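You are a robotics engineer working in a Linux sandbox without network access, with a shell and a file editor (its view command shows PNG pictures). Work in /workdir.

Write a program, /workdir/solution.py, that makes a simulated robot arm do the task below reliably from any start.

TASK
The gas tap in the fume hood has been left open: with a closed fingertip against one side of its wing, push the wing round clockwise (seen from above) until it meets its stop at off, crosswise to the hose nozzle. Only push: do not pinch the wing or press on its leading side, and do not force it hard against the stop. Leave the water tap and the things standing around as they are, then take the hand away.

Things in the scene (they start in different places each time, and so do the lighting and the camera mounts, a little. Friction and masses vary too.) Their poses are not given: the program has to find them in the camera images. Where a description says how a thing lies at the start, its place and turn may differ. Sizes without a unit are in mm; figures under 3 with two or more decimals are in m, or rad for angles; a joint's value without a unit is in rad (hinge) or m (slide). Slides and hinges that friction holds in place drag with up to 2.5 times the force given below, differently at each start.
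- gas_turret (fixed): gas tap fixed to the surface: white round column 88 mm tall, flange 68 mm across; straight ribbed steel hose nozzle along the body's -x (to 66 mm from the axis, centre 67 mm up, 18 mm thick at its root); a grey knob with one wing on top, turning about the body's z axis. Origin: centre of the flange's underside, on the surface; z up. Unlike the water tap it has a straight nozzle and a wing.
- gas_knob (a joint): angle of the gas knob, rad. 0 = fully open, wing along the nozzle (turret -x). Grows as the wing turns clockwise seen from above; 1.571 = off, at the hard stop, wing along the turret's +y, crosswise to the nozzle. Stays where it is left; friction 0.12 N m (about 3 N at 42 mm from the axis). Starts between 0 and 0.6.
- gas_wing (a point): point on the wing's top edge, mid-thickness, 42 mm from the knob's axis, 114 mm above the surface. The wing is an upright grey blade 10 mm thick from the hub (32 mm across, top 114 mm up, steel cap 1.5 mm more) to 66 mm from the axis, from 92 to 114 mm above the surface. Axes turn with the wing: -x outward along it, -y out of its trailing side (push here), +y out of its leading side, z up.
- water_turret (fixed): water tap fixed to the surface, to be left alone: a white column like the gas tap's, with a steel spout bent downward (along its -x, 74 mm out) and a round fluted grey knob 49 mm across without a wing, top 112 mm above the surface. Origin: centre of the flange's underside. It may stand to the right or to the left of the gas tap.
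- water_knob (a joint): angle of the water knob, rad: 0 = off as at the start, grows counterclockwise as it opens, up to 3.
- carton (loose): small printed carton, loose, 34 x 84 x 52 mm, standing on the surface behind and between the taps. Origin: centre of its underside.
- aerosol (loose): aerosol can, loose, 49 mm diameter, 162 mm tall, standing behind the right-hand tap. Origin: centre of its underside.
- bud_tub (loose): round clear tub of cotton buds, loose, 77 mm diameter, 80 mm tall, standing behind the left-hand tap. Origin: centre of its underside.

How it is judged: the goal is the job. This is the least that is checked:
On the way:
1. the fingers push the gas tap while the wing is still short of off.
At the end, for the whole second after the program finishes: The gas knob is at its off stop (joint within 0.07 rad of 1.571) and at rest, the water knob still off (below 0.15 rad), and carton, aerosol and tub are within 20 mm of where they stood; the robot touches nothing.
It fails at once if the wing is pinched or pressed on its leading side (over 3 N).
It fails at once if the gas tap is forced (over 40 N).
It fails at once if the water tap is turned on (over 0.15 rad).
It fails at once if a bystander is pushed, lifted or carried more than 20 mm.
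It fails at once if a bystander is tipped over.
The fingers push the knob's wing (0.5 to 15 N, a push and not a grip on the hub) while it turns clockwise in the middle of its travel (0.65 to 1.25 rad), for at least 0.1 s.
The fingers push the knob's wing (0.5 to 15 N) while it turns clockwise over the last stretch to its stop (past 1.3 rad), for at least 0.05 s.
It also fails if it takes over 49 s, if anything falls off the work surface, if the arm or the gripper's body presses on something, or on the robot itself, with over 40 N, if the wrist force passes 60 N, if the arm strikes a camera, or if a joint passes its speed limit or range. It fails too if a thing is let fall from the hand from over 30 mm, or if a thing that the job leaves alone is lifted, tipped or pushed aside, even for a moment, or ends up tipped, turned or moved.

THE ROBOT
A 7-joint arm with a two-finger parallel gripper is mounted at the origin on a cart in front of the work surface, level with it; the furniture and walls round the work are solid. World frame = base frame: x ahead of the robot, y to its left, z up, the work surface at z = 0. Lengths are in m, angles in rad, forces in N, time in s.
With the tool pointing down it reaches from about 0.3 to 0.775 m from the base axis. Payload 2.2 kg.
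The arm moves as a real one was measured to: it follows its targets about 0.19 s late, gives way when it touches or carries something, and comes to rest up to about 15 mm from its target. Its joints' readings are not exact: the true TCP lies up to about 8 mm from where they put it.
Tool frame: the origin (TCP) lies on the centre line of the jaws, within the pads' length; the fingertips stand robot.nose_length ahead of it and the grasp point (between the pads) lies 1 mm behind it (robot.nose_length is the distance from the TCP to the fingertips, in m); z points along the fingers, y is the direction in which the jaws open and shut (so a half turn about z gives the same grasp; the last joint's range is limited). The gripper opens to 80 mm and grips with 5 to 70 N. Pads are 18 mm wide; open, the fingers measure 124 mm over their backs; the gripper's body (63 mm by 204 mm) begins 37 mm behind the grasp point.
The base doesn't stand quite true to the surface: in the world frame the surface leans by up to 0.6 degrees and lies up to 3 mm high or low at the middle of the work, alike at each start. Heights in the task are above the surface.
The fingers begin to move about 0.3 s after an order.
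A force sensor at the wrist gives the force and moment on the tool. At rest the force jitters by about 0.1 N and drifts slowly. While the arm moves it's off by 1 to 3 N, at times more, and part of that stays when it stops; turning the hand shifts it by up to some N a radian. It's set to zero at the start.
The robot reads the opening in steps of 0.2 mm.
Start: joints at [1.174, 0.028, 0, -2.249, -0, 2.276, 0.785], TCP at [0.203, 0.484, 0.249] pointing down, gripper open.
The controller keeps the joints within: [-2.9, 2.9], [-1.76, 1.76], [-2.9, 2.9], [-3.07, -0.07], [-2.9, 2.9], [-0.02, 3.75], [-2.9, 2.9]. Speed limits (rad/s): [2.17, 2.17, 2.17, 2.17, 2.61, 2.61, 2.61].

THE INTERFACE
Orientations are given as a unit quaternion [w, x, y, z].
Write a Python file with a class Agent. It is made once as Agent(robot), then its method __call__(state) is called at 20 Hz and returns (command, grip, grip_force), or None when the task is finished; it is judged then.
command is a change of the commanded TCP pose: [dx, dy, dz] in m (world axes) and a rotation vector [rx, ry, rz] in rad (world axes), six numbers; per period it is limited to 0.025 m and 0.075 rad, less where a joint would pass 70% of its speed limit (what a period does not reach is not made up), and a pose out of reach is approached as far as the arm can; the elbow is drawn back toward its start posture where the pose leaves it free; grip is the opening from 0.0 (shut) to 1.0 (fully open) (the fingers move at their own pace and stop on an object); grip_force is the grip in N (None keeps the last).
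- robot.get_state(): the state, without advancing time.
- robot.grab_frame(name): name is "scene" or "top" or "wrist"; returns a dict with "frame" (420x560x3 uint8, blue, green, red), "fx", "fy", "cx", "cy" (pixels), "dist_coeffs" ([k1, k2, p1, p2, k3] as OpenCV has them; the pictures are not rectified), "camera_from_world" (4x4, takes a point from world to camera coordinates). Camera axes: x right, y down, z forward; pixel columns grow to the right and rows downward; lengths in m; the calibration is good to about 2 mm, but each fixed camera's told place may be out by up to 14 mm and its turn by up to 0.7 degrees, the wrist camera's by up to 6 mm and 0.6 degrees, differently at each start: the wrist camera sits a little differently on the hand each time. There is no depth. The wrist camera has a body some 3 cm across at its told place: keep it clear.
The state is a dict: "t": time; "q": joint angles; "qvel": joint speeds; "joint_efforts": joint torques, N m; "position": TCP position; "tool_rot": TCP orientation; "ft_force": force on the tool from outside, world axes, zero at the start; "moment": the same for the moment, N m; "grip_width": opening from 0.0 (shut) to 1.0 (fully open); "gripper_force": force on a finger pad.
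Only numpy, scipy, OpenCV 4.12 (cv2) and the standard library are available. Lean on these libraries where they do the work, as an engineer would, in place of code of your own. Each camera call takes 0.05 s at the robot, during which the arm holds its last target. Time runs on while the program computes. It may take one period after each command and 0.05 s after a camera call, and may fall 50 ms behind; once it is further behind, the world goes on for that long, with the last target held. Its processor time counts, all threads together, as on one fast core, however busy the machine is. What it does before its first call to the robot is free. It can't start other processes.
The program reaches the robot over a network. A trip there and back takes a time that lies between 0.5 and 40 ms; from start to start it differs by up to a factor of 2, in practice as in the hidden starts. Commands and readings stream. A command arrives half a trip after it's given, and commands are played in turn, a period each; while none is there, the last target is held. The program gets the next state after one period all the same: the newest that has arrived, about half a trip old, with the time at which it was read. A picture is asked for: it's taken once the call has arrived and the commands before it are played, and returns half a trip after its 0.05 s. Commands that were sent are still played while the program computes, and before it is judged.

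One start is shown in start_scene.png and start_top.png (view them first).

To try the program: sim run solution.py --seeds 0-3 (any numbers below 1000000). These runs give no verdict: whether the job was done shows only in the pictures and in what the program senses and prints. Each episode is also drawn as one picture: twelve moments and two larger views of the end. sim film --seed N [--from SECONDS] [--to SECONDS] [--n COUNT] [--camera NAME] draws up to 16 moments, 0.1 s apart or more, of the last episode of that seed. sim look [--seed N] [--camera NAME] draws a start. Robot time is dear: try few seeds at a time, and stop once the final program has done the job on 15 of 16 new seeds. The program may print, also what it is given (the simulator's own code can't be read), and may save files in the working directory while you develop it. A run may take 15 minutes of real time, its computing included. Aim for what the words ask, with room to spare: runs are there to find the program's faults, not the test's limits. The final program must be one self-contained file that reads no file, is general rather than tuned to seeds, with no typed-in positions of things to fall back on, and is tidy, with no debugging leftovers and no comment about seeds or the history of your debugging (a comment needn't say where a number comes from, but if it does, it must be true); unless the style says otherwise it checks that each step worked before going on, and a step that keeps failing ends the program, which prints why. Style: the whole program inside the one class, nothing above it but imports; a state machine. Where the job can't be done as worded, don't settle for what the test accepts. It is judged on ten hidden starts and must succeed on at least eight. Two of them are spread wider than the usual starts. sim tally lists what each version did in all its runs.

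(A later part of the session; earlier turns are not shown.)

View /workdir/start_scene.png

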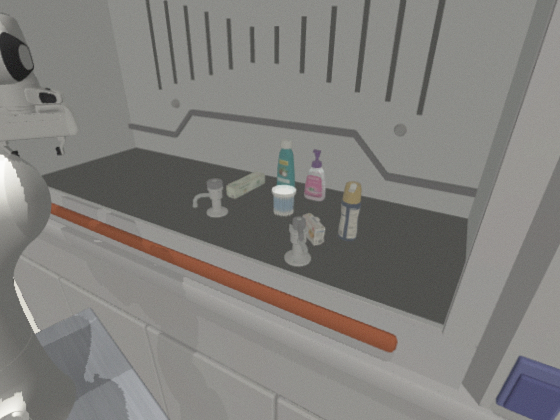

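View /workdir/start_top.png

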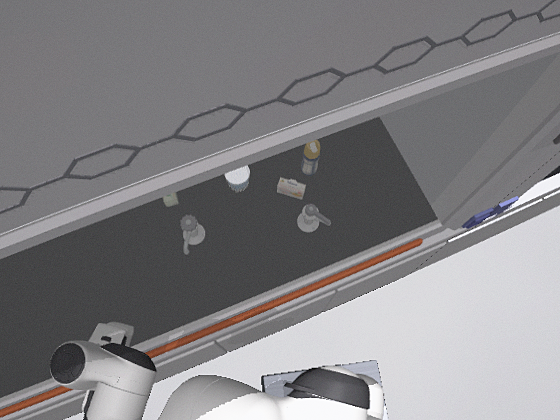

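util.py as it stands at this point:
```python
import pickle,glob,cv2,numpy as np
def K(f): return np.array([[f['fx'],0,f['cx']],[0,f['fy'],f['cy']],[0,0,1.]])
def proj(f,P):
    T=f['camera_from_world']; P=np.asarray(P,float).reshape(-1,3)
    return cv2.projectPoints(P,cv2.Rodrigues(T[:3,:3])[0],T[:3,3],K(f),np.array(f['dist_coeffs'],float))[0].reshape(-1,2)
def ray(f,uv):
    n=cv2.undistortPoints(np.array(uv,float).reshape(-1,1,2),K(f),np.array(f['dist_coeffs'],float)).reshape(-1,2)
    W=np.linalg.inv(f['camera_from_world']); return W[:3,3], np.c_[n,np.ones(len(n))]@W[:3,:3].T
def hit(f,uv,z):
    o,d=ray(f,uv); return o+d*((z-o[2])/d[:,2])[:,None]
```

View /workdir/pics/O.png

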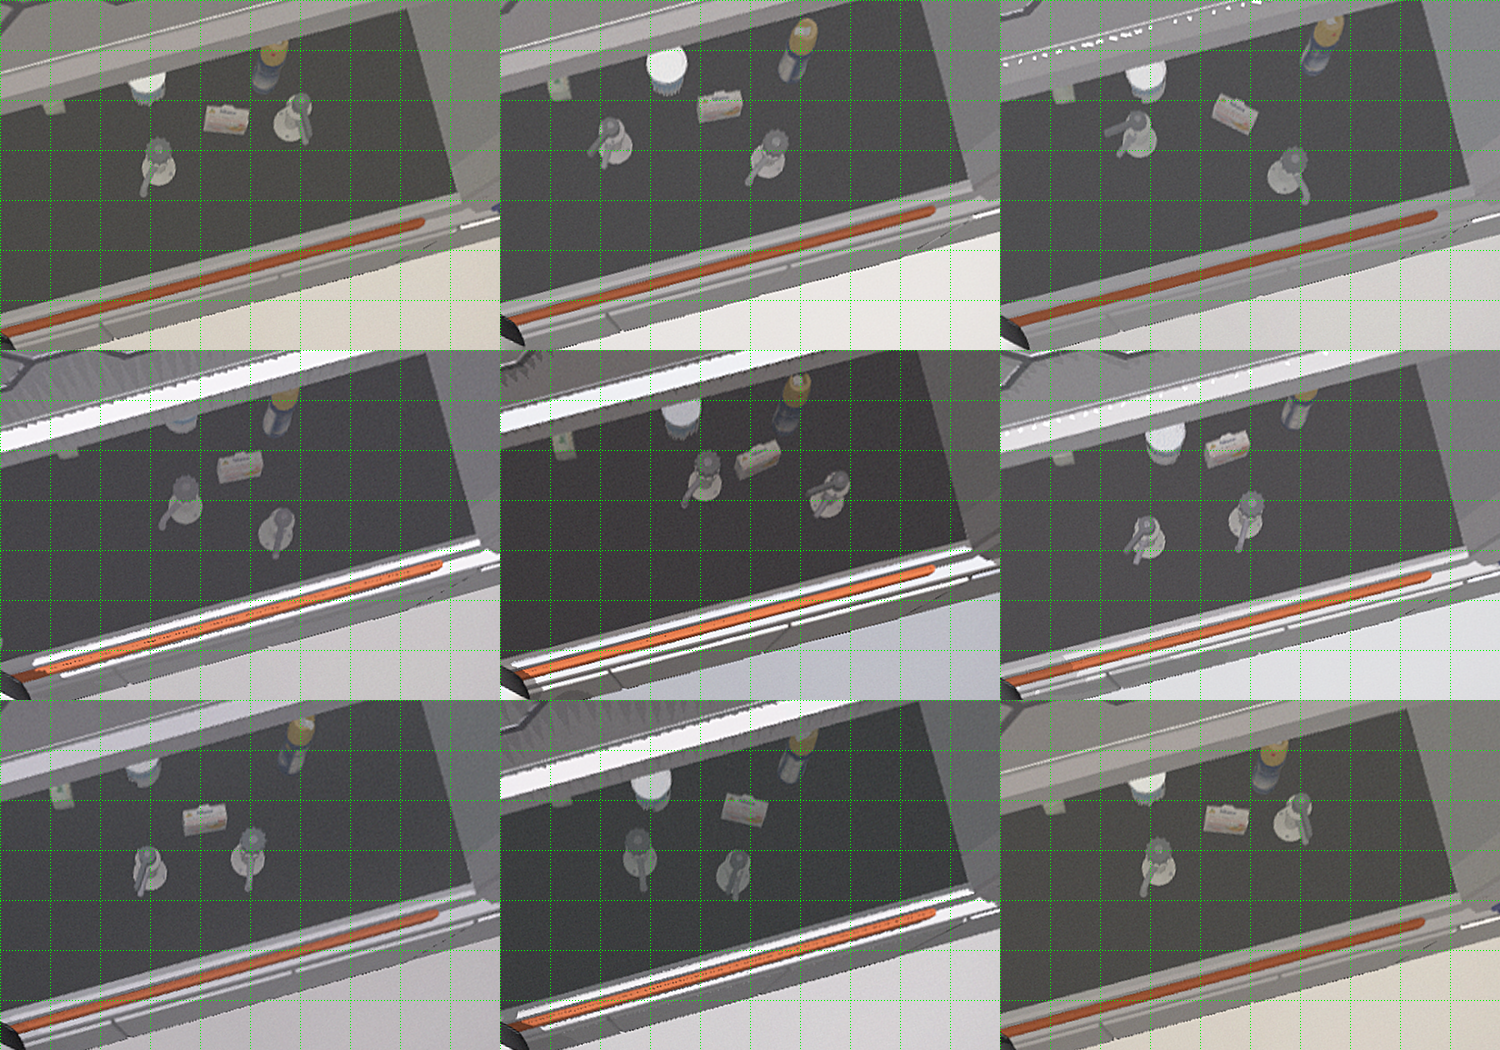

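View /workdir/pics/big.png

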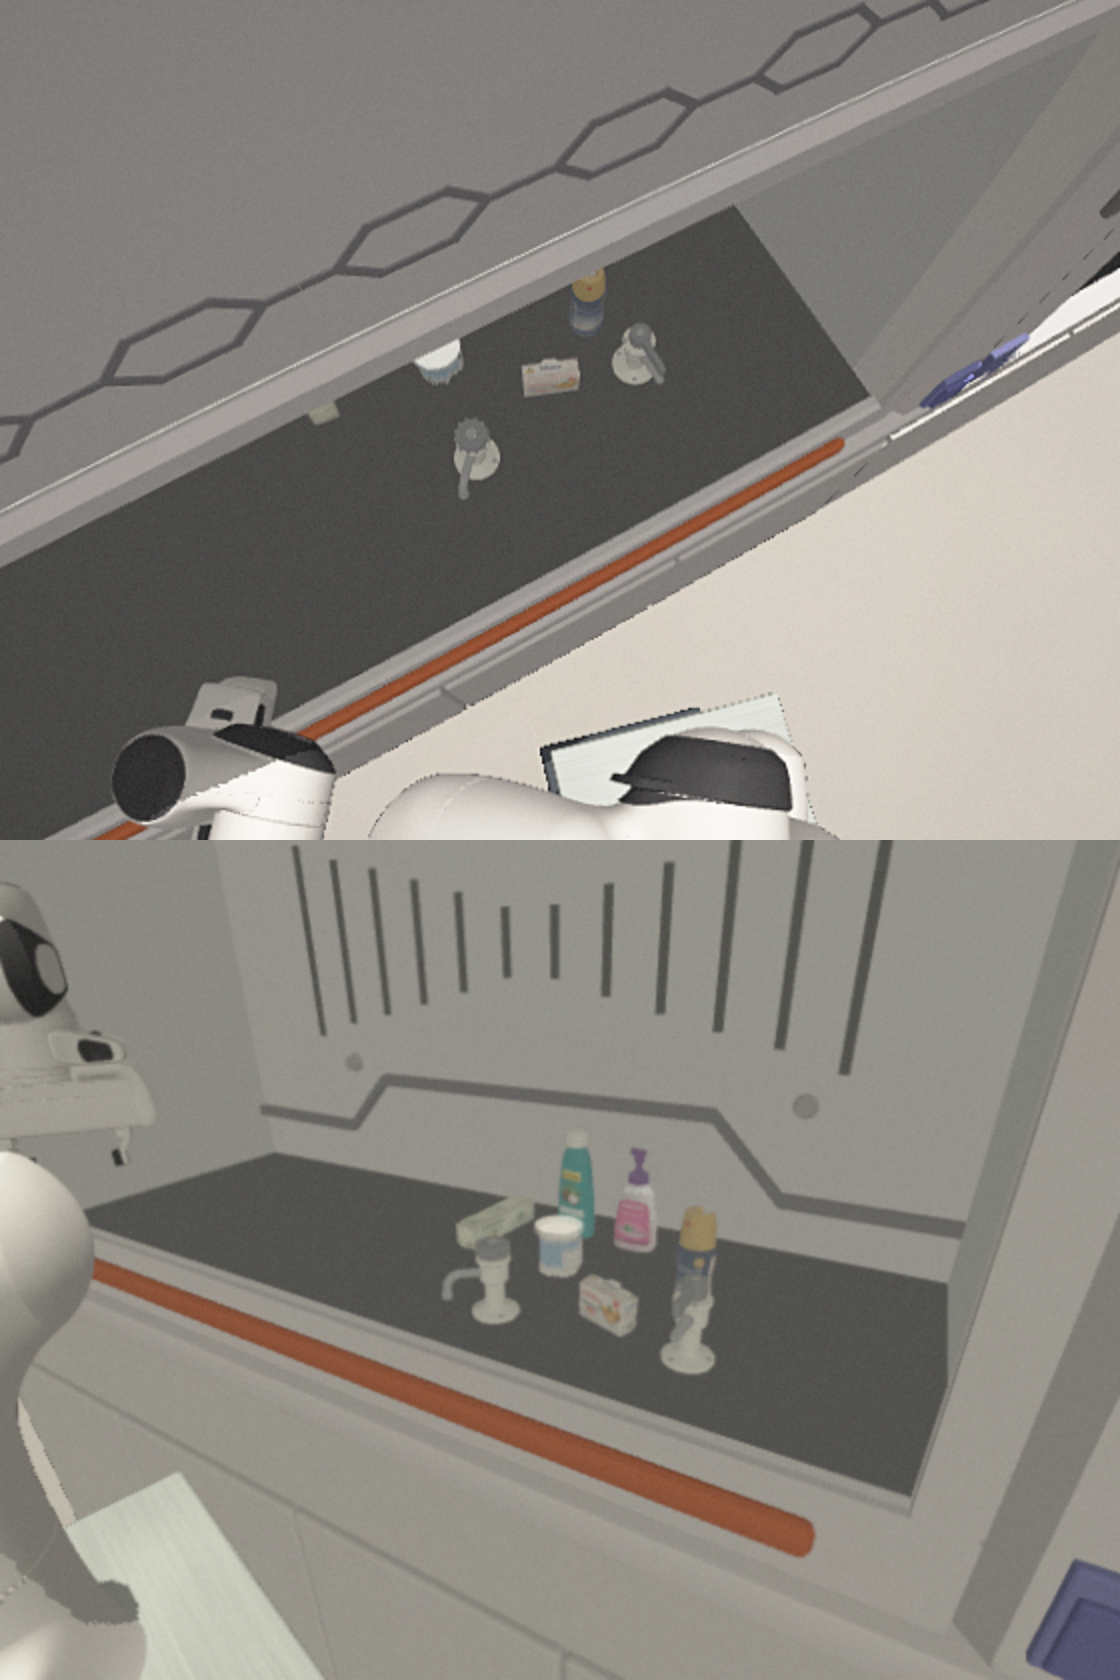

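```bash
cd /workdir; cat > coarse.py <<'E'
from util import *
import time
from scipy import ndimage
def cands(f,n=5):
    s=.003
    xs=np.arange(.25,.9,s); ys=np.arange(-.55,.55,s)
    X,Y=np.meshgrid(xs,ys,indexing='ij')
    g=cv2.GaussianBlur(f['frame'].astype('f4').mean(2),(0,0),.6)
    def ortho(z):
        T=f['camera_from_world']; P=np.stack([X,Y,X*0+z],-1)@T[:3,:3].T+T[:3,3]
        p=P[...,:2]/P[...,2:]; p*=1+f['dist_coeffs'][0]*(p**2).sum(-1,keepdims=True)
        return cv2.remap(g,(p*[f['fx'],f['fy']]+[f['cx'],f['cy']]).astype('f4'),None,cv2.INTER_LINEAR)
    o0=ortho(0.003);o1=ortho(.11)
    lev=np.percentile(o0,20)
    m0=np.clip((o0/lev-1.15)/.2,0,1);m1=np.clip((o1/lev-1.15)/.2,0,1)
    r=np.hypot(*np.mgrid[-20:21,-20:21])*s
    def mean(m,k): return cv2.filter2D(m,-1,(k/k.sum()).astype('f4'))
    sc=mean(m0,r<.033)+.5*mean(m1,r<.016)-mean(m0,(r>.037)&(r<.05))
    pk=np.argwhere(sc==ndimage.maximum_filter(sc,25))
    pk=sorted(pk,key=lambda p:-sc[tuple(p)])[:n]
    return lev,[(xs[i],ys[j],sc[i,j]) for i,j in pk]
if __name__=='__main__':
  np.set_printoptions(precision=3,suppress=True)
  for fn in sorted(glob.glob('data/s*.pkl')):
    d=pickle.load(open(fn,'rb'));t=time.time(); l,c=cands(d['top']); print(fn,l,time.time()-t);print(np.array(c).T)
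E
python3 coarse.py
```

```text
data/s0_919.pkl 73.91754 0.08310365676879883
[[ 0.562  0.649  0.724  0.898  0.802]
 [ 0.185 -0.082  0.203 -0.262 -0.046]
 [ 1.253  1.188  1.099  0.992  0.969]]
data/s1_923.pkl 76.2006 0.08173823356628418
[[ 0.577  0.325  0.607  0.826  0.742]
 [-0.034  0.548  0.272 -0.106  0.167]
 [ 1.257  1.209  1.156  1.127  1.115]]
data/s2_917.pkl 79.706726 0.07573413848876953
[[ 0.547  0.616  0.325  0.727  0.841]
 [-0.067  0.221  0.536  0.203 -0.154]
 [ 1.232  1.182  1.125  1.124  1.024]]
data/s3_922.pkl 70.48433 0.06977438926696777
[[ 0.529  0.586  0.307  0.898  0.763]
 [-0.049  0.131  0.533 -0.259  0.14 ]
 [ 1.261  1.246  1.125  1.001  0.955]]
data/s4_953.pkl 60.230453 0.07715058326721191
[[ 0.631  0.598  0.319  0.754  0.817]
 [ 0.092 -0.151  0.536  0.137 -0.097]
 [ 1.245  1.244  1.185  1.113  1.062]]
data/s5_950.pkl 79.11403 0.06421589851379395
[[0.556 0.52  0.298 0.703 0.25 ]
 [0.011 0.203 0.548 0.173 0.464]
 [1.26  1.215 1.158 1.135 0.974]]
data/s6_956.pkl 69.5638 0.07264924049377441
[[ 0.58   0.553  0.307  0.76   0.847]
 [ 0.005  0.203  0.548  0.212 -0.097]
 [ 1.255  1.234  1.138  1.085  0.973]]
data/s7_959.pkl 60.94359 0.06794977188110352
[[ 0.58   0.544  0.31   0.709  0.898]
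 [ 0.221  0.035  0.539  0.194 -0.232]
 [ 1.26   1.255  1.137  1.119  0.996]]
```

```bash
cd /workdir; mkdir -p w; (sed -n '1,3p' util.py; sed -n '2,/return lev/p' coarse.py; cat <<'E'
import os
from scipy.spatial.transform import Rotation as Rot
class Agent:
    def __init__(s, robot): s.r=robot; s.g=s.run()
    def __call__(s, st):
        s.st=st
        return next(s.g,None)
    def goto(s,p,R,v=.3,w=.9):
        p0,R0=s.p.copy(),s.R; rv=(R*R0.inv()).as_rotvec()
        n=int(max(np.linalg.norm(p-p0)/v,np.linalg.norm(rv)/w,.3)*1.5*20)
        for i in range(1,n+1):
            u=i/n;u=u*u*(3-2*u)
            q=p0+(p-p0)*u; Q=Rot.from_rotvec(rv*u)*R0
            c=np.r_[q-s.p,(Q*s.R.inv()).as_rotvec()]; s.p,s.R=q,Q
            yield c,0.,20.
        for i in range(12): yield np.zeros(6),0.,20.
        print(round(s.st['t'],2),p,s.st['position']-p,(Rot.from_quat(s.st['tool_rot'],scalar_first=True)*R.inv()).as_rotvec(),s.st['ft_force'],np.abs(s.st['qvel']).max())
    def run(s):
        np.set_printoptions(precision=4,suppress=True)
        s.p=s.st['position'].copy(); s.R=Rot.from_quat(s.st['tool_rot'],scalar_first=True)
        d={n:s.r.grab_frame(n) for n in ("scene","top","wrist")}
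        c=[a for a in cands(d['top'])[1] if np.hypot(a[0],a[1])<.72 and a[1]<.42][:2]
        c.sort(key=lambda a:-a[1]); d['c']=c; d['v']=[]
        for x,y,_ in c:
            for dx,dy in((-.06,.07),(-.08,0),(-.06,-.07)):
                R=Rot.from_euler('z',.2)*Rot.from_euler('y',-.26)*Rot.from_euler('x',np.pi)
                yield from s.goto(np.array([x+dx,y+dy,.24]),R)
                d['v'].append((s.r.grab_frame('wrist'),s.st))
        pickle.dump(d,open(f'/workdir/w/w{c[0][0]:.3f}_{c[0][1]:.3f}.pkl','wb'))
E
) > explore.py; sim run explore.py --seeds 0-3,7 || sim run explore.py --seeds 0-3; ls w pics
```

```text
seed 0: stopped at 0.00 s: the program stopped with an error, or used up its computing time (0.0 s)
  peaks (forces smoothed over 0.04 s; joint_speed as a share of its limit): {'wrist_N': 0.0, 'joint_speed': 0.0}
  printed:
    Traceback (most recent call last):
      File "/workdir/explore.py", line 4
        import time
        ^^^^^^
    IndentationError: expected an indented block after function definition on line 3
seed 1: stopped at 0.00 s: the program stopped with an error, or used up its computing time (0.0 s)
  peaks (forces smoothed over 0.04 s; joint_speed as a share of its limit): {'wrist_N': 0.0, 'joint_speed': 0.0}
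  printed:
    Traceback (most recent call last):
      File "/workdir/explore.py", line 4
        import time
        ^^^^^^
    IndentationError: expected an indented block after function definition on line 3
seed 2: stopped at 0.00 s: the program stopped with an error, or used up its computing time (0.0 s)
  peaks (forces smoothed over 0.04 s; joint_speed as a share of its limit): {'wrist_N': 0.0, 'joint_speed': 0.0}
  printed:
    Traceback (most recent call last):
      File "/workdir/explore.py", line 4
        import time
        ^^^^^^
    IndentationError: expected an indented block after function definition on line 3
seed 3: stopped at 0.00 s: the program stopped with an error, or used up its computing time (0.0 s)
  peaks (forces smoothed over 0.04 s; joint_speed as a share of its limit): {'wrist_N': 0.0, 'joint_speed': 0.0}
  printed:
    Traceback (most recent call last):
      File "/workdir/explore.py", line 4
        import time
        ^^^^^^
    IndentationError: expected an indented block after function definition on line 3
seed 7: stopped at 0.00 s: the program stopped with an error, or used up its computing time (0.0 s)
  peaks (forces smoothed over 0.04 s; joint_speed as a share of its limit): {'wrist_N': 0.0, 'joint_speed': 0.0}
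  printed:
    Traceback (most recent call last):
      File "/workdir/explore.py", line 4
        import time
        ^^^^^^
    IndentationError: expected an indented block after function definition on line 3
5 run
pics:
O.png
S.png
T.png
big.png
look_1.png
look_2.png

w:
```

```bash
cd /workdir; sed -i '3d' explore.py; python3 -m py_compile explore.py && sim run explore.py --seeds 0-3,7; ls w pics
cat > m3.py <<'E'
from util import *
for k,fn in enumerate(sorted(glob.glob('w/w*.pkl'))):
    d=pickle.load(open(fn,'rb')); I=[v[0]['frame'] for v in d['v']]
    cv2.imwrite(f'pics/W{k}.png',np.vstack([np.hstack(I[:3]),np.hstack(I[3:])]))
E
python3 m3.py
```

```text
seed 0: ran (10.22 s)
  peaks (forces smoothed over 0.04 s; joint_speed as a share of its limit): {'wrist_N': 1.77, 'joint_speed': 0.24}
  printed:
    2.83 [0.556 0.291 0.24 ] [-0.0064 -0.0033 -0.0017] [-0.0159  0.0119  0.0102] [ 1.3131 -1.047   0.3524] 0.06348113271401884
    3.96 [0.536 0.221 0.24 ] [ 0.0011  0.0028 -0.0045] [-0.0052  0.0205 -0.0114] [ 1.3561 -0.9954  0.4926] 0.06098484909212078
    5.09 [0.556 0.151 0.24 ] [ 0.0027  0.0011 -0.0054] [-0.0206  0.016  -0.0037] [ 1.344  -0.8632  0.2656] 0.04785671717197361
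    6.57 [0.487 0.003 0.24 ] [ 0.0008  0.0017 -0.0032] [-0.0083  0.0217 -0.0058] [ 1.2847 -1.2714  0.2758] 0.0633927029599446
    7.69 [ 0.467 -0.067  0.24 ] [ 0.0027  0.0011 -0.0042] [-0.0067  0.0163 -0.006 ] [ 1.6751 -0.6636  0.4822] 0.061628435784501105
    8.82 [ 0.487 -0.137  0.24 ] [-0.0029  0.0027 -0.0028] [-0.0112 -0.0075 -0.0076] [ 1.3242 -0.9437  0.4505] 0.08082005408451921
seed 1: ran (9.93 s)
  peaks (forces smoothed over 0.04 s; joint_speed as a share of its limit): {'wrist_N': 1.77, 'joint_speed': 0.33}
  printed:
    2.65 [0.502 0.255 0.24 ] [-0.0069 -0.002  -0.0019] [-0.0036  0.0193  0.0066] [-1.5328  0.1523 -0.1526] 0.07232325983552948
    3.77 [0.482 0.185 0.24 ] [ 0.0007  0.0027 -0.004 ] [-0.005   0.0219 -0.0123] [-1.2968  0.0727 -0.287 ] 0.0714039229310079
    4.89 [0.502 0.115 0.24 ] [ 0.0021  0.0014 -0.005 ] [-0.0178  0.0185 -0.0062] [-1.2956  0.1596 -0.1245] 0.06692850721188069
    6.32 [ 0.589 -0.012  0.24 ] [-0.0031  0.0014 -0.0032] [-0.0121 -0.0113 -0.0041] [-1.7018 -0.1397 -0.4477] 0.08075101623790701
    7.43 [ 0.569 -0.082  0.24 ] [ 0.0062  0.     -0.0062] [-0.0176 -0.004  -0.0034] [-1.2331  0.0701  0.0844] 0.06743219401165064
    8.56 [ 0.589 -0.152  0.24 ] [-0.0037  0.0026 -0.0026] [-0.0152 -0.0056 -0.0036] [-1.499  -0.1833 -0.2627] 0.06458432839439436
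seed 2: ran (10.07 s)
  peaks (forces smoothed over 0.04 s; joint_speed as a share of its limit): {'wrist_N': 1.81, 'joint_speed': 0.28}
  printed:
    2.67 [0.547 0.342 0.24 ] [-0.0066 -0.0031 -0.0019] [-0.0084  0.0162  0.0066] [-0.6431 -0.3535 -0.1476] 0.0551573131841204
    3.81 [0.527 0.272 0.24 ] [ 0.001   0.0027 -0.0045] [-0.0077  0.0196 -0.0113] [-0.5494  0.0068  0.0243] 0.054744444353802234
    4.94 [0.547 0.202 0.24 ] [ 0.0026  0.001  -0.0053] [-0.0227  0.0135 -0.0046] [-0.3445 -0.3012  0.0167] 0.04161897657812587
    6.42 [0.517 0.036 0.24 ] [ 0.0014  0.0016 -0.004 ] [-0.0121  0.0209 -0.005 ] [-0.2478 -0.4428 -0.11  ] 0.06859065332566128
    7.54 [ 0.497 -0.034  0.24 ] [ 0.0022  0.0012 -0.0042] [-0.008   0.0203 -0.0049] [-0.4784 -0.2434 -0.1812] 0.062196042801146524
    8.68 [ 0.517 -0.104  0.24 ] [-0.0037  0.0024 -0.0025] [-0.0104 -0.0051 -0.0054] [-0.2314 -0.116   0.1317] 0.07434194564882483
seed 3: ran (9.86 s)
  peaks (forces smoothed over 0.04 s; joint_speed as a share of its limit): {'wrist_N': 1.77, 'joint_speed': 0.24}
  printed:
    2.89 [0.526 0.201 0.24 ] [-0.0065 -0.0026 -0.0017] [-0.0164  0.0123  0.0133] [-0.0077 -0.5363 -0.1396] 0.08254900804769609
    4.01 [0.506 0.131 0.24 ] [ 0.0015  0.0012 -0.004 ] [-0.0183  0.0171 -0.0054] [ 0.1606 -0.425   0.1116] 0.0752347090411735
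    5.13 [0.526 0.061 0.24 ] [-0.0048  0.0009 -0.0038] [-0.0105  0.0176 -0.0035] [ 0.3421 -0.4745 -0.1649] 0.07039077610726549
    6.25 [0.469 0.021 0.24 ] [ 0.0007  0.0025 -0.003 ] [ 0.0014  0.0219 -0.0079] [-0.1623 -0.5208  0.0933] 0.054371415027843255
    7.37 [ 0.449 -0.049  0.24 ] [ 0.0024  0.001  -0.004 ] [-0.0062  0.0165 -0.006 ] [ 0.1162 -0.2654 -0.1472] 0.04599767044137219
    8.48 [ 0.469 -0.119  0.24 ] [-0.0032  0.003  -0.0027] [-0.0073 -0.005  -0.0071] [ 0.0535 -0.3304 -0.1246] 0.07331239578412171
seed 7: ran (9.68 s)
  peaks (forces smoothed over 0.04 s; joint_speed as a share of its limit): {'wrist_N': 1.72, 'joint_speed': 0.25}
  printed:
    2.66 [0.52  0.291 0.24 ] [-0.0068 -0.0023 -0.002 ] [-0.0046  0.019   0.0061] [-0.2247 -0.4353  0.3185] 0.06453878337102699
    3.79 [0.5   0.221 0.24 ] [ 0.0008  0.0027 -0.0042] [-0.0056  0.0213 -0.0127] [-0.4611 -0.7166 -0.0863] 0.06568833004005477
    4.92 [0.52  0.151 0.24 ] [ 0.0023  0.0012 -0.0051] [-0.0203  0.0164 -0.0051] [-0.3919 -0.8225  0.232 ] 0.05720443109397906
    6.04 [0.484 0.105 0.24 ] [ 0.001   0.0014 -0.0036] [-0.0125  0.0193 -0.0068] [-0.002  -0.5284  0.2245] 0.0560021113893114
    7.17 [0.464 0.035 0.24 ] [ 0.0012  0.0011 -0.0037] [-0.0102  0.0218 -0.0065] [-0.2483 -0.5911  0.0731] 0.04352592215993272
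    8.29 [ 0.484 -0.035  0.24 ] [-0.0057  0.0025 -0.002 ] [-0.0024  0.0083 -0.0052] [-0.0363 -1.1228 -0.2291] 0.06354067250035442
seed 0 drawn, picture: /workdir/pics/film_18_0.png
seed 1 drawn, picture: /workdir/pics/film_18_1.png
seed 2 drawn, picture: /workdir/pics/film_18_2.png
seed 3 drawn, picture: /workdir/pics/film_18_3.png
seed 7 drawn, picture: /workdir/pics/film_18_7.png
5 run
pics:
O.png
S.png
T.png
big.png
film_18_0.png
film_18_1.png
film_18_2.png
film_18_3.png
film_18_7.png
look_1.png
look_2.png

w:
w0.562_0.185.pkl
w0.580_0.221.pkl
w0.586_0.131.pkl
w0.607_0.272.pkl
w0.616_0.221.pkl
```

View /workdir/pics/W0.png

View /workdir/pics/W1.png

View /workdir/pics/W4.png

View /workdir/pics/film_18_1.png

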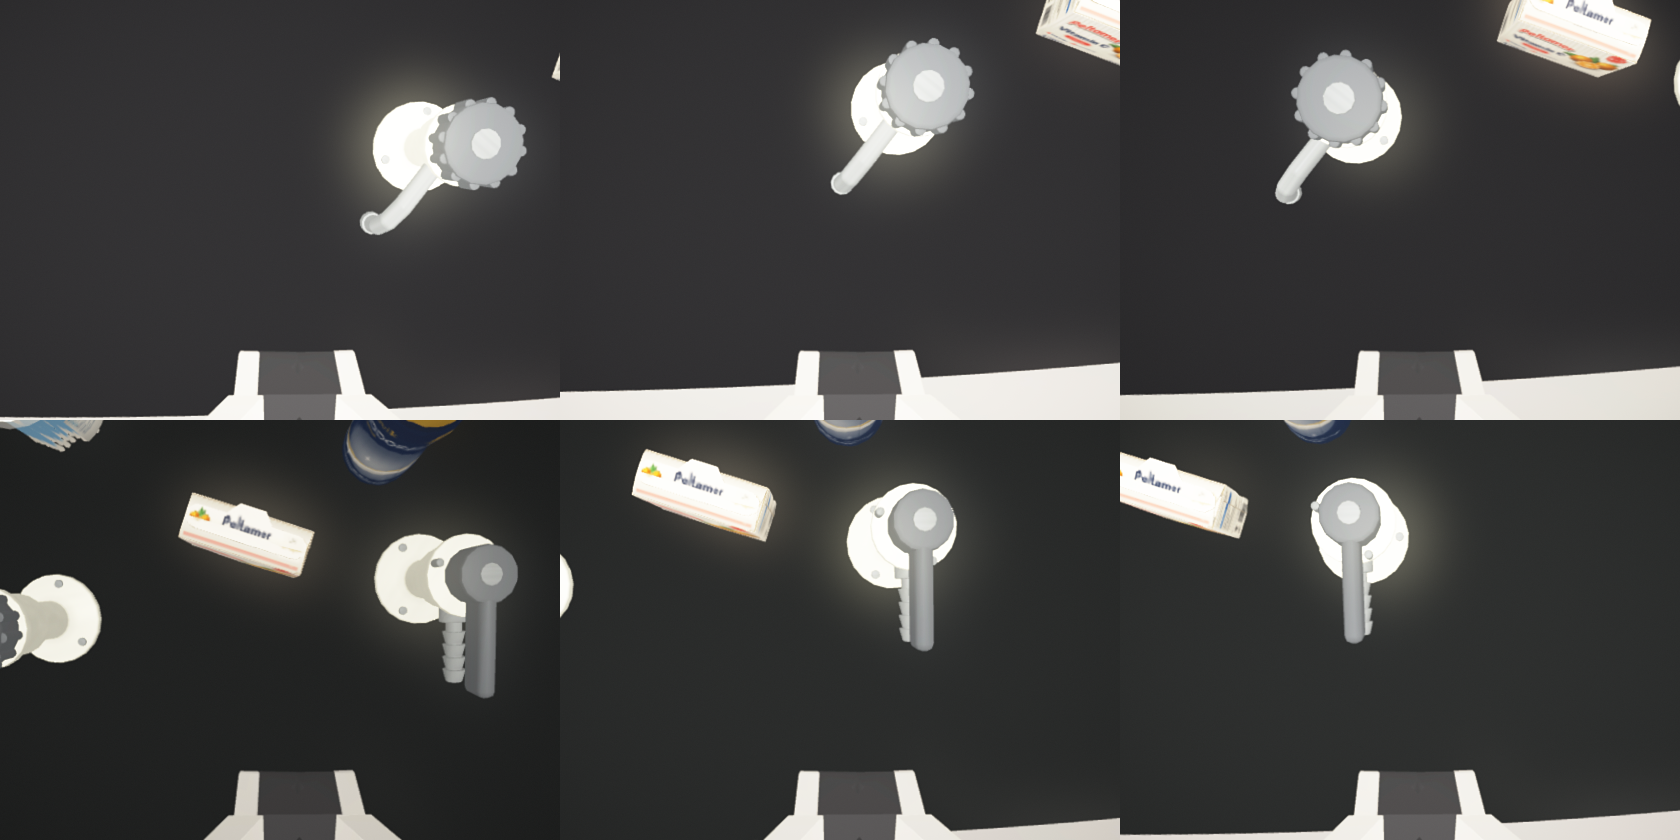

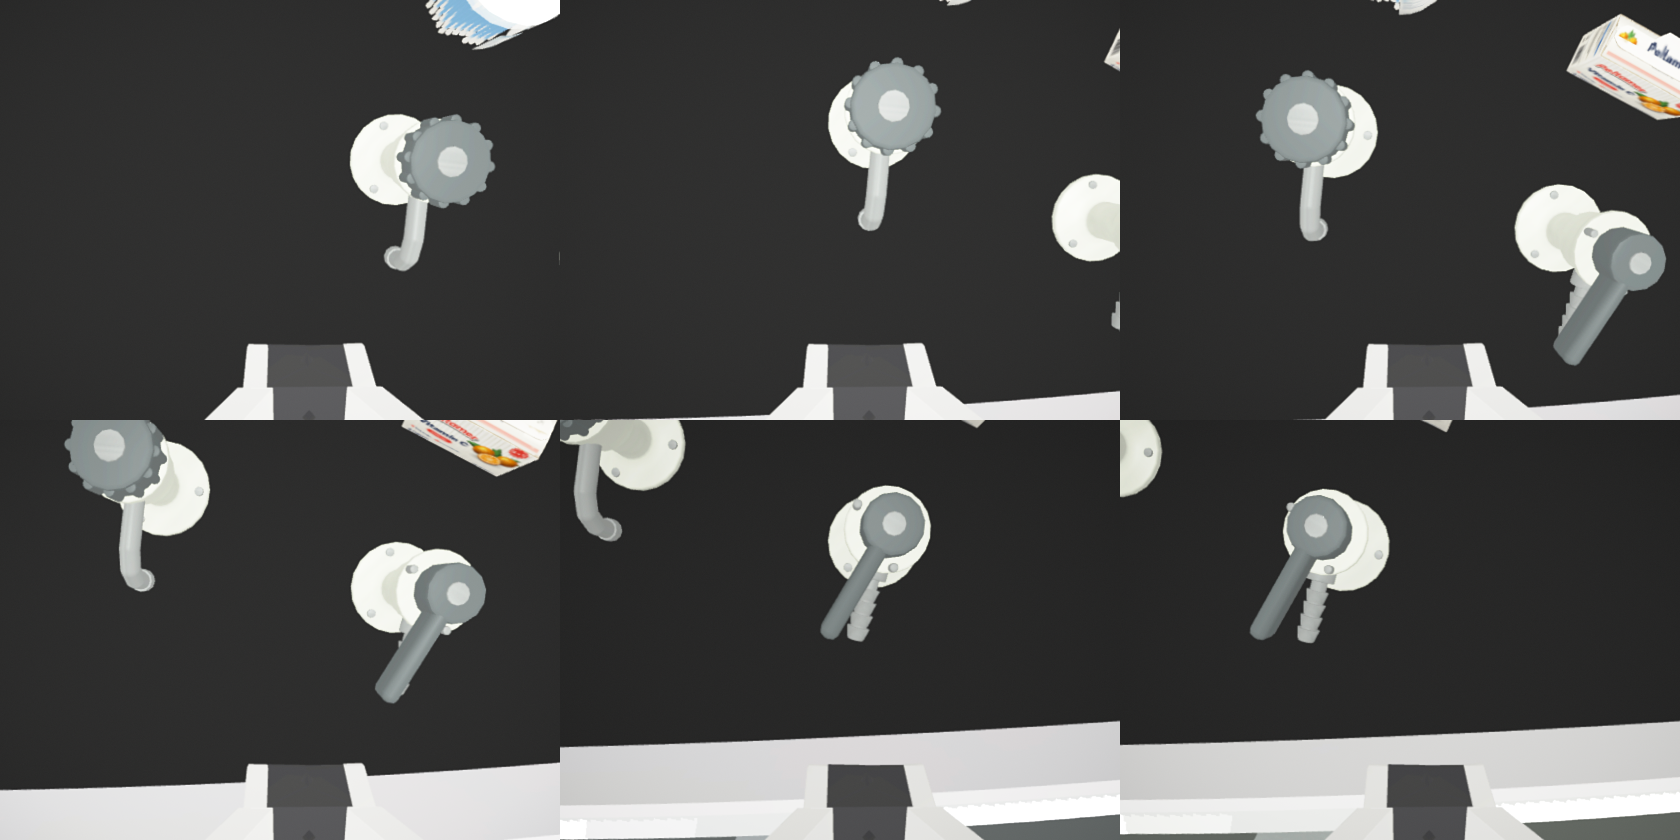

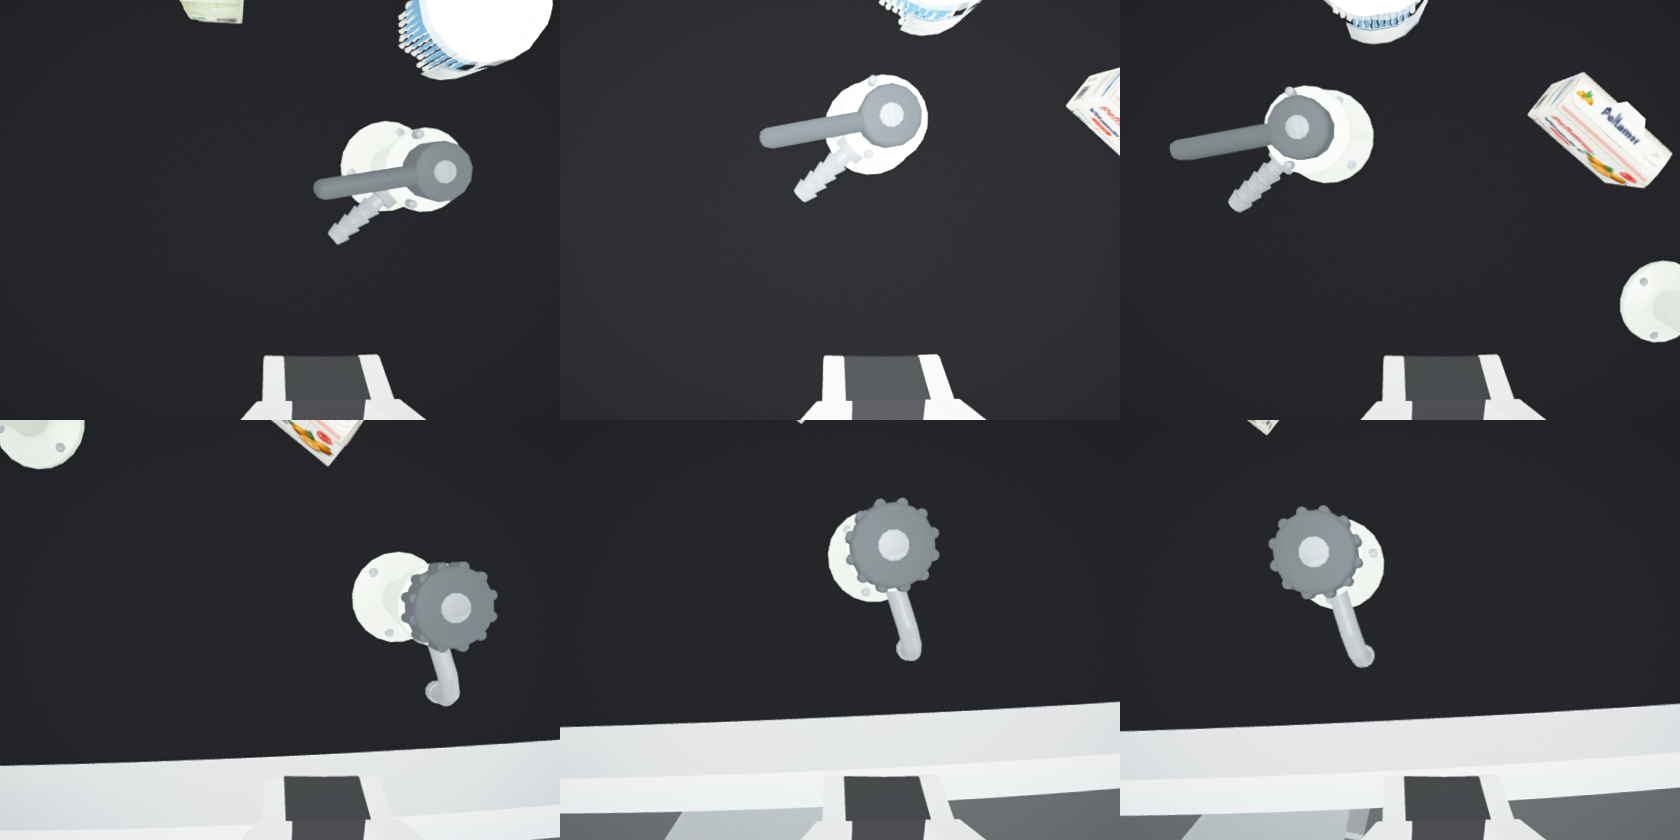

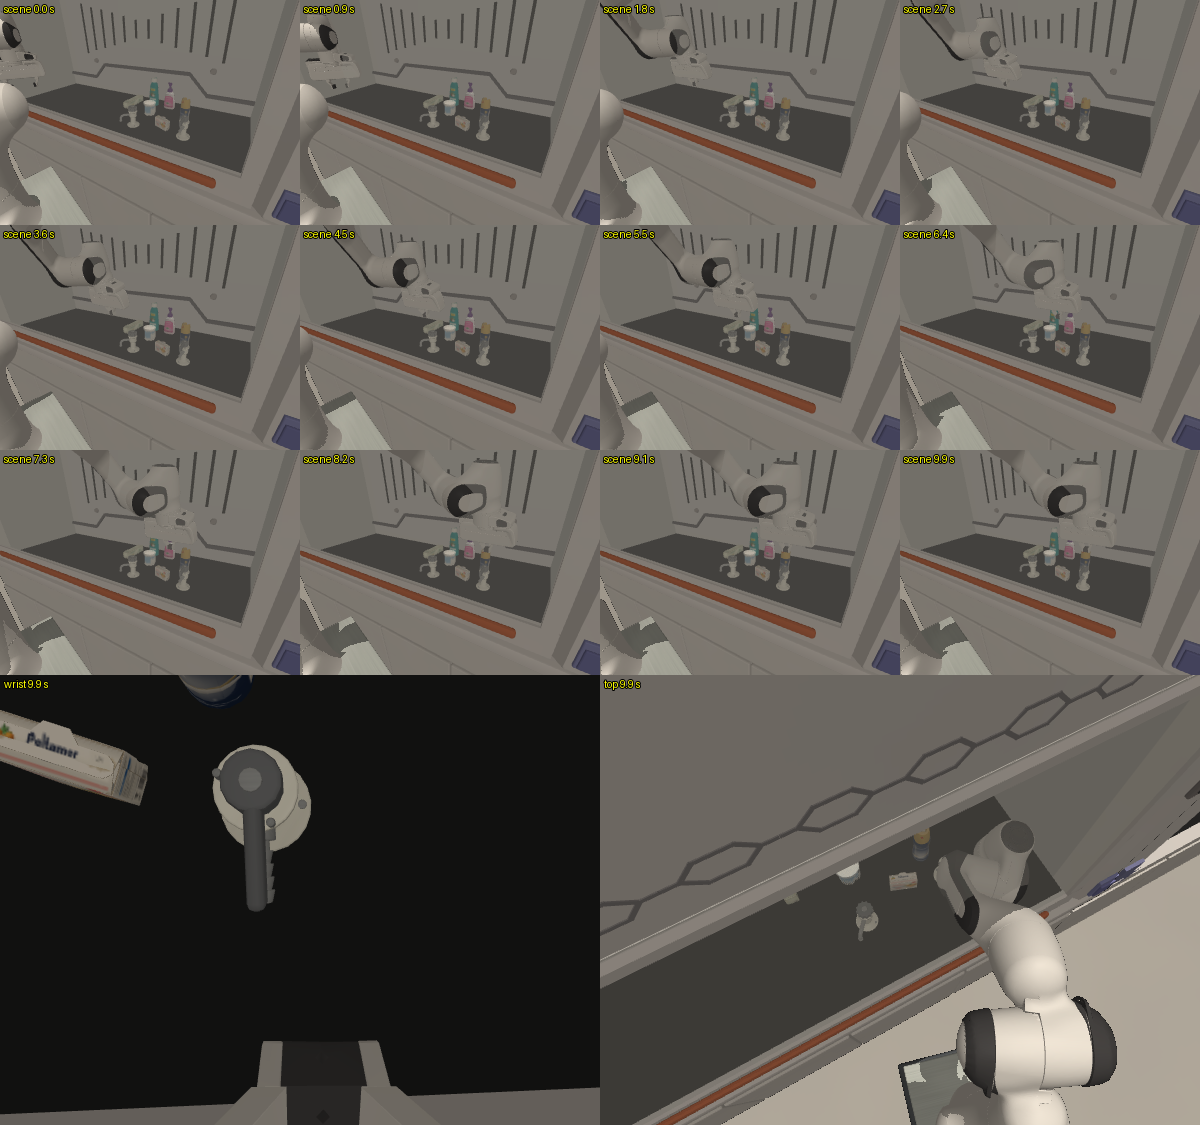

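```bash
cd /workdir; cat > m4.py <<'E'
from util import *
from scipy.spatial.transform import Rotation as Rot
np.set_printoptions(precision=4,suppress=True)
O=[]
for k,fn in enumerate(sorted(glob.glob('w/w*.pkl'))):
    d=pickle.load(open(fn,'rb'))
    for f,st in d['v'][:6:3]:
        R=Rot.from_quat(st['tool_rot'],scalar_first=True); W=np.linalg.inv(f['camera_from_world'])
        P=np.array([[.009,-.014,.008],[.009,.014,.008],[.009,0,.008],[.009,-.009,-.01],[.009,.009,-.01]])
        uv=proj(f,R.apply(P)+st['position'])
        print(R.inv().apply(W[:3,3]-st['position']),(R.inv()*Rot.from_matrix(W[:3,:3])).as_rotvec(),st['grip_width'],uv.ravel().round())
    f=d['v'][0][0]
    o=cv2.resize(f['frame'][310:,200:440],None,fx=3,fy=3,interpolation=cv2.INTER_NEAREST)
    for u in uv: cv2.circle(o,tuple(((u-[200,310])*3).astype(int)),3,(0,0,255),-1)
    O.append(o)
O.append(O[0]*0)
cv2.imwrite('pics/F.png',np.vstack([np.hstack(O[i:i+2]) for i in (0,2,4)]))
I=[pickle.load(open(fn,'rb'))['wrist']['frame'][300:] for fn in sorted(glob.glob('data/s*.pkl'))]
cv2.imwrite('pics/F2.png',np.vstack(I))
E
python3 m4.py
```

View /workdir/pics/F.png

```text
[ 0.0761 -0.0089 -0.0846] [-0.2842 -0.2852  1.5518] 0.004720496894409938 [256. 328. 365. 328. 311. 328. 276. 378. 358. 377.]
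[ 0.0762 -0.0089 -0.0846] [-0.284  -0.2851  1.5518] 0.004720496894409938 [256. 328. 365. 328. 311. 328. 276. 378. 358. 377.]
[ 0.0761 -0.0089 -0.0845] [-0.2842 -0.2851  1.5518] 0.004720496894409938 [256. 328. 366. 328. 311. 328. 276. 378. 358. 377.]
[ 0.0761 -0.009  -0.0846] [-0.2843 -0.2849  1.5516] 0.004720496894409938 [257. 328. 366. 328. 311. 328. 276. 378. 358. 377.]
[ 0.0761 -0.0089 -0.0846] [-0.2842 -0.2851  1.5518] 0.004720496894409938 [256. 328. 365. 328. 311. 328. 276. 378. 358. 377.]
[ 0.0761 -0.009  -0.0846] [-0.2843 -0.2849  1.5516] 0.004720496894409938 [256. 328. 366. 328. 311. 328. 276. 378. 358. 377.]
[ 0.0762 -0.0089 -0.0845] [-0.284  -0.2855  1.5519] 0.004720496894409938 [256. 328. 366. 328. 311. 328. 276. 378. 358. 377.]
[ 0.0762 -0.009  -0.0846] [-0.2841 -0.2851  1.5518] 0.004720496894409938 [256. 328. 366. 328. 311. 328. 276. 378. 358. 377.]
[ 0.0762 -0.0089 -0.0845] [-0.284  -0.2854  1.5519] 0.004720496894409938 [256. 328. 366. 328. 311. 328. 276. 378. 358. 377.]
[ 0.0762 -0.009  -0.0846] [-0.2841 -0.285   1.5517] 0.004720496894409938 [257. 328. 366. 328. 311. 328. 276. 378. 358. 377.]
```

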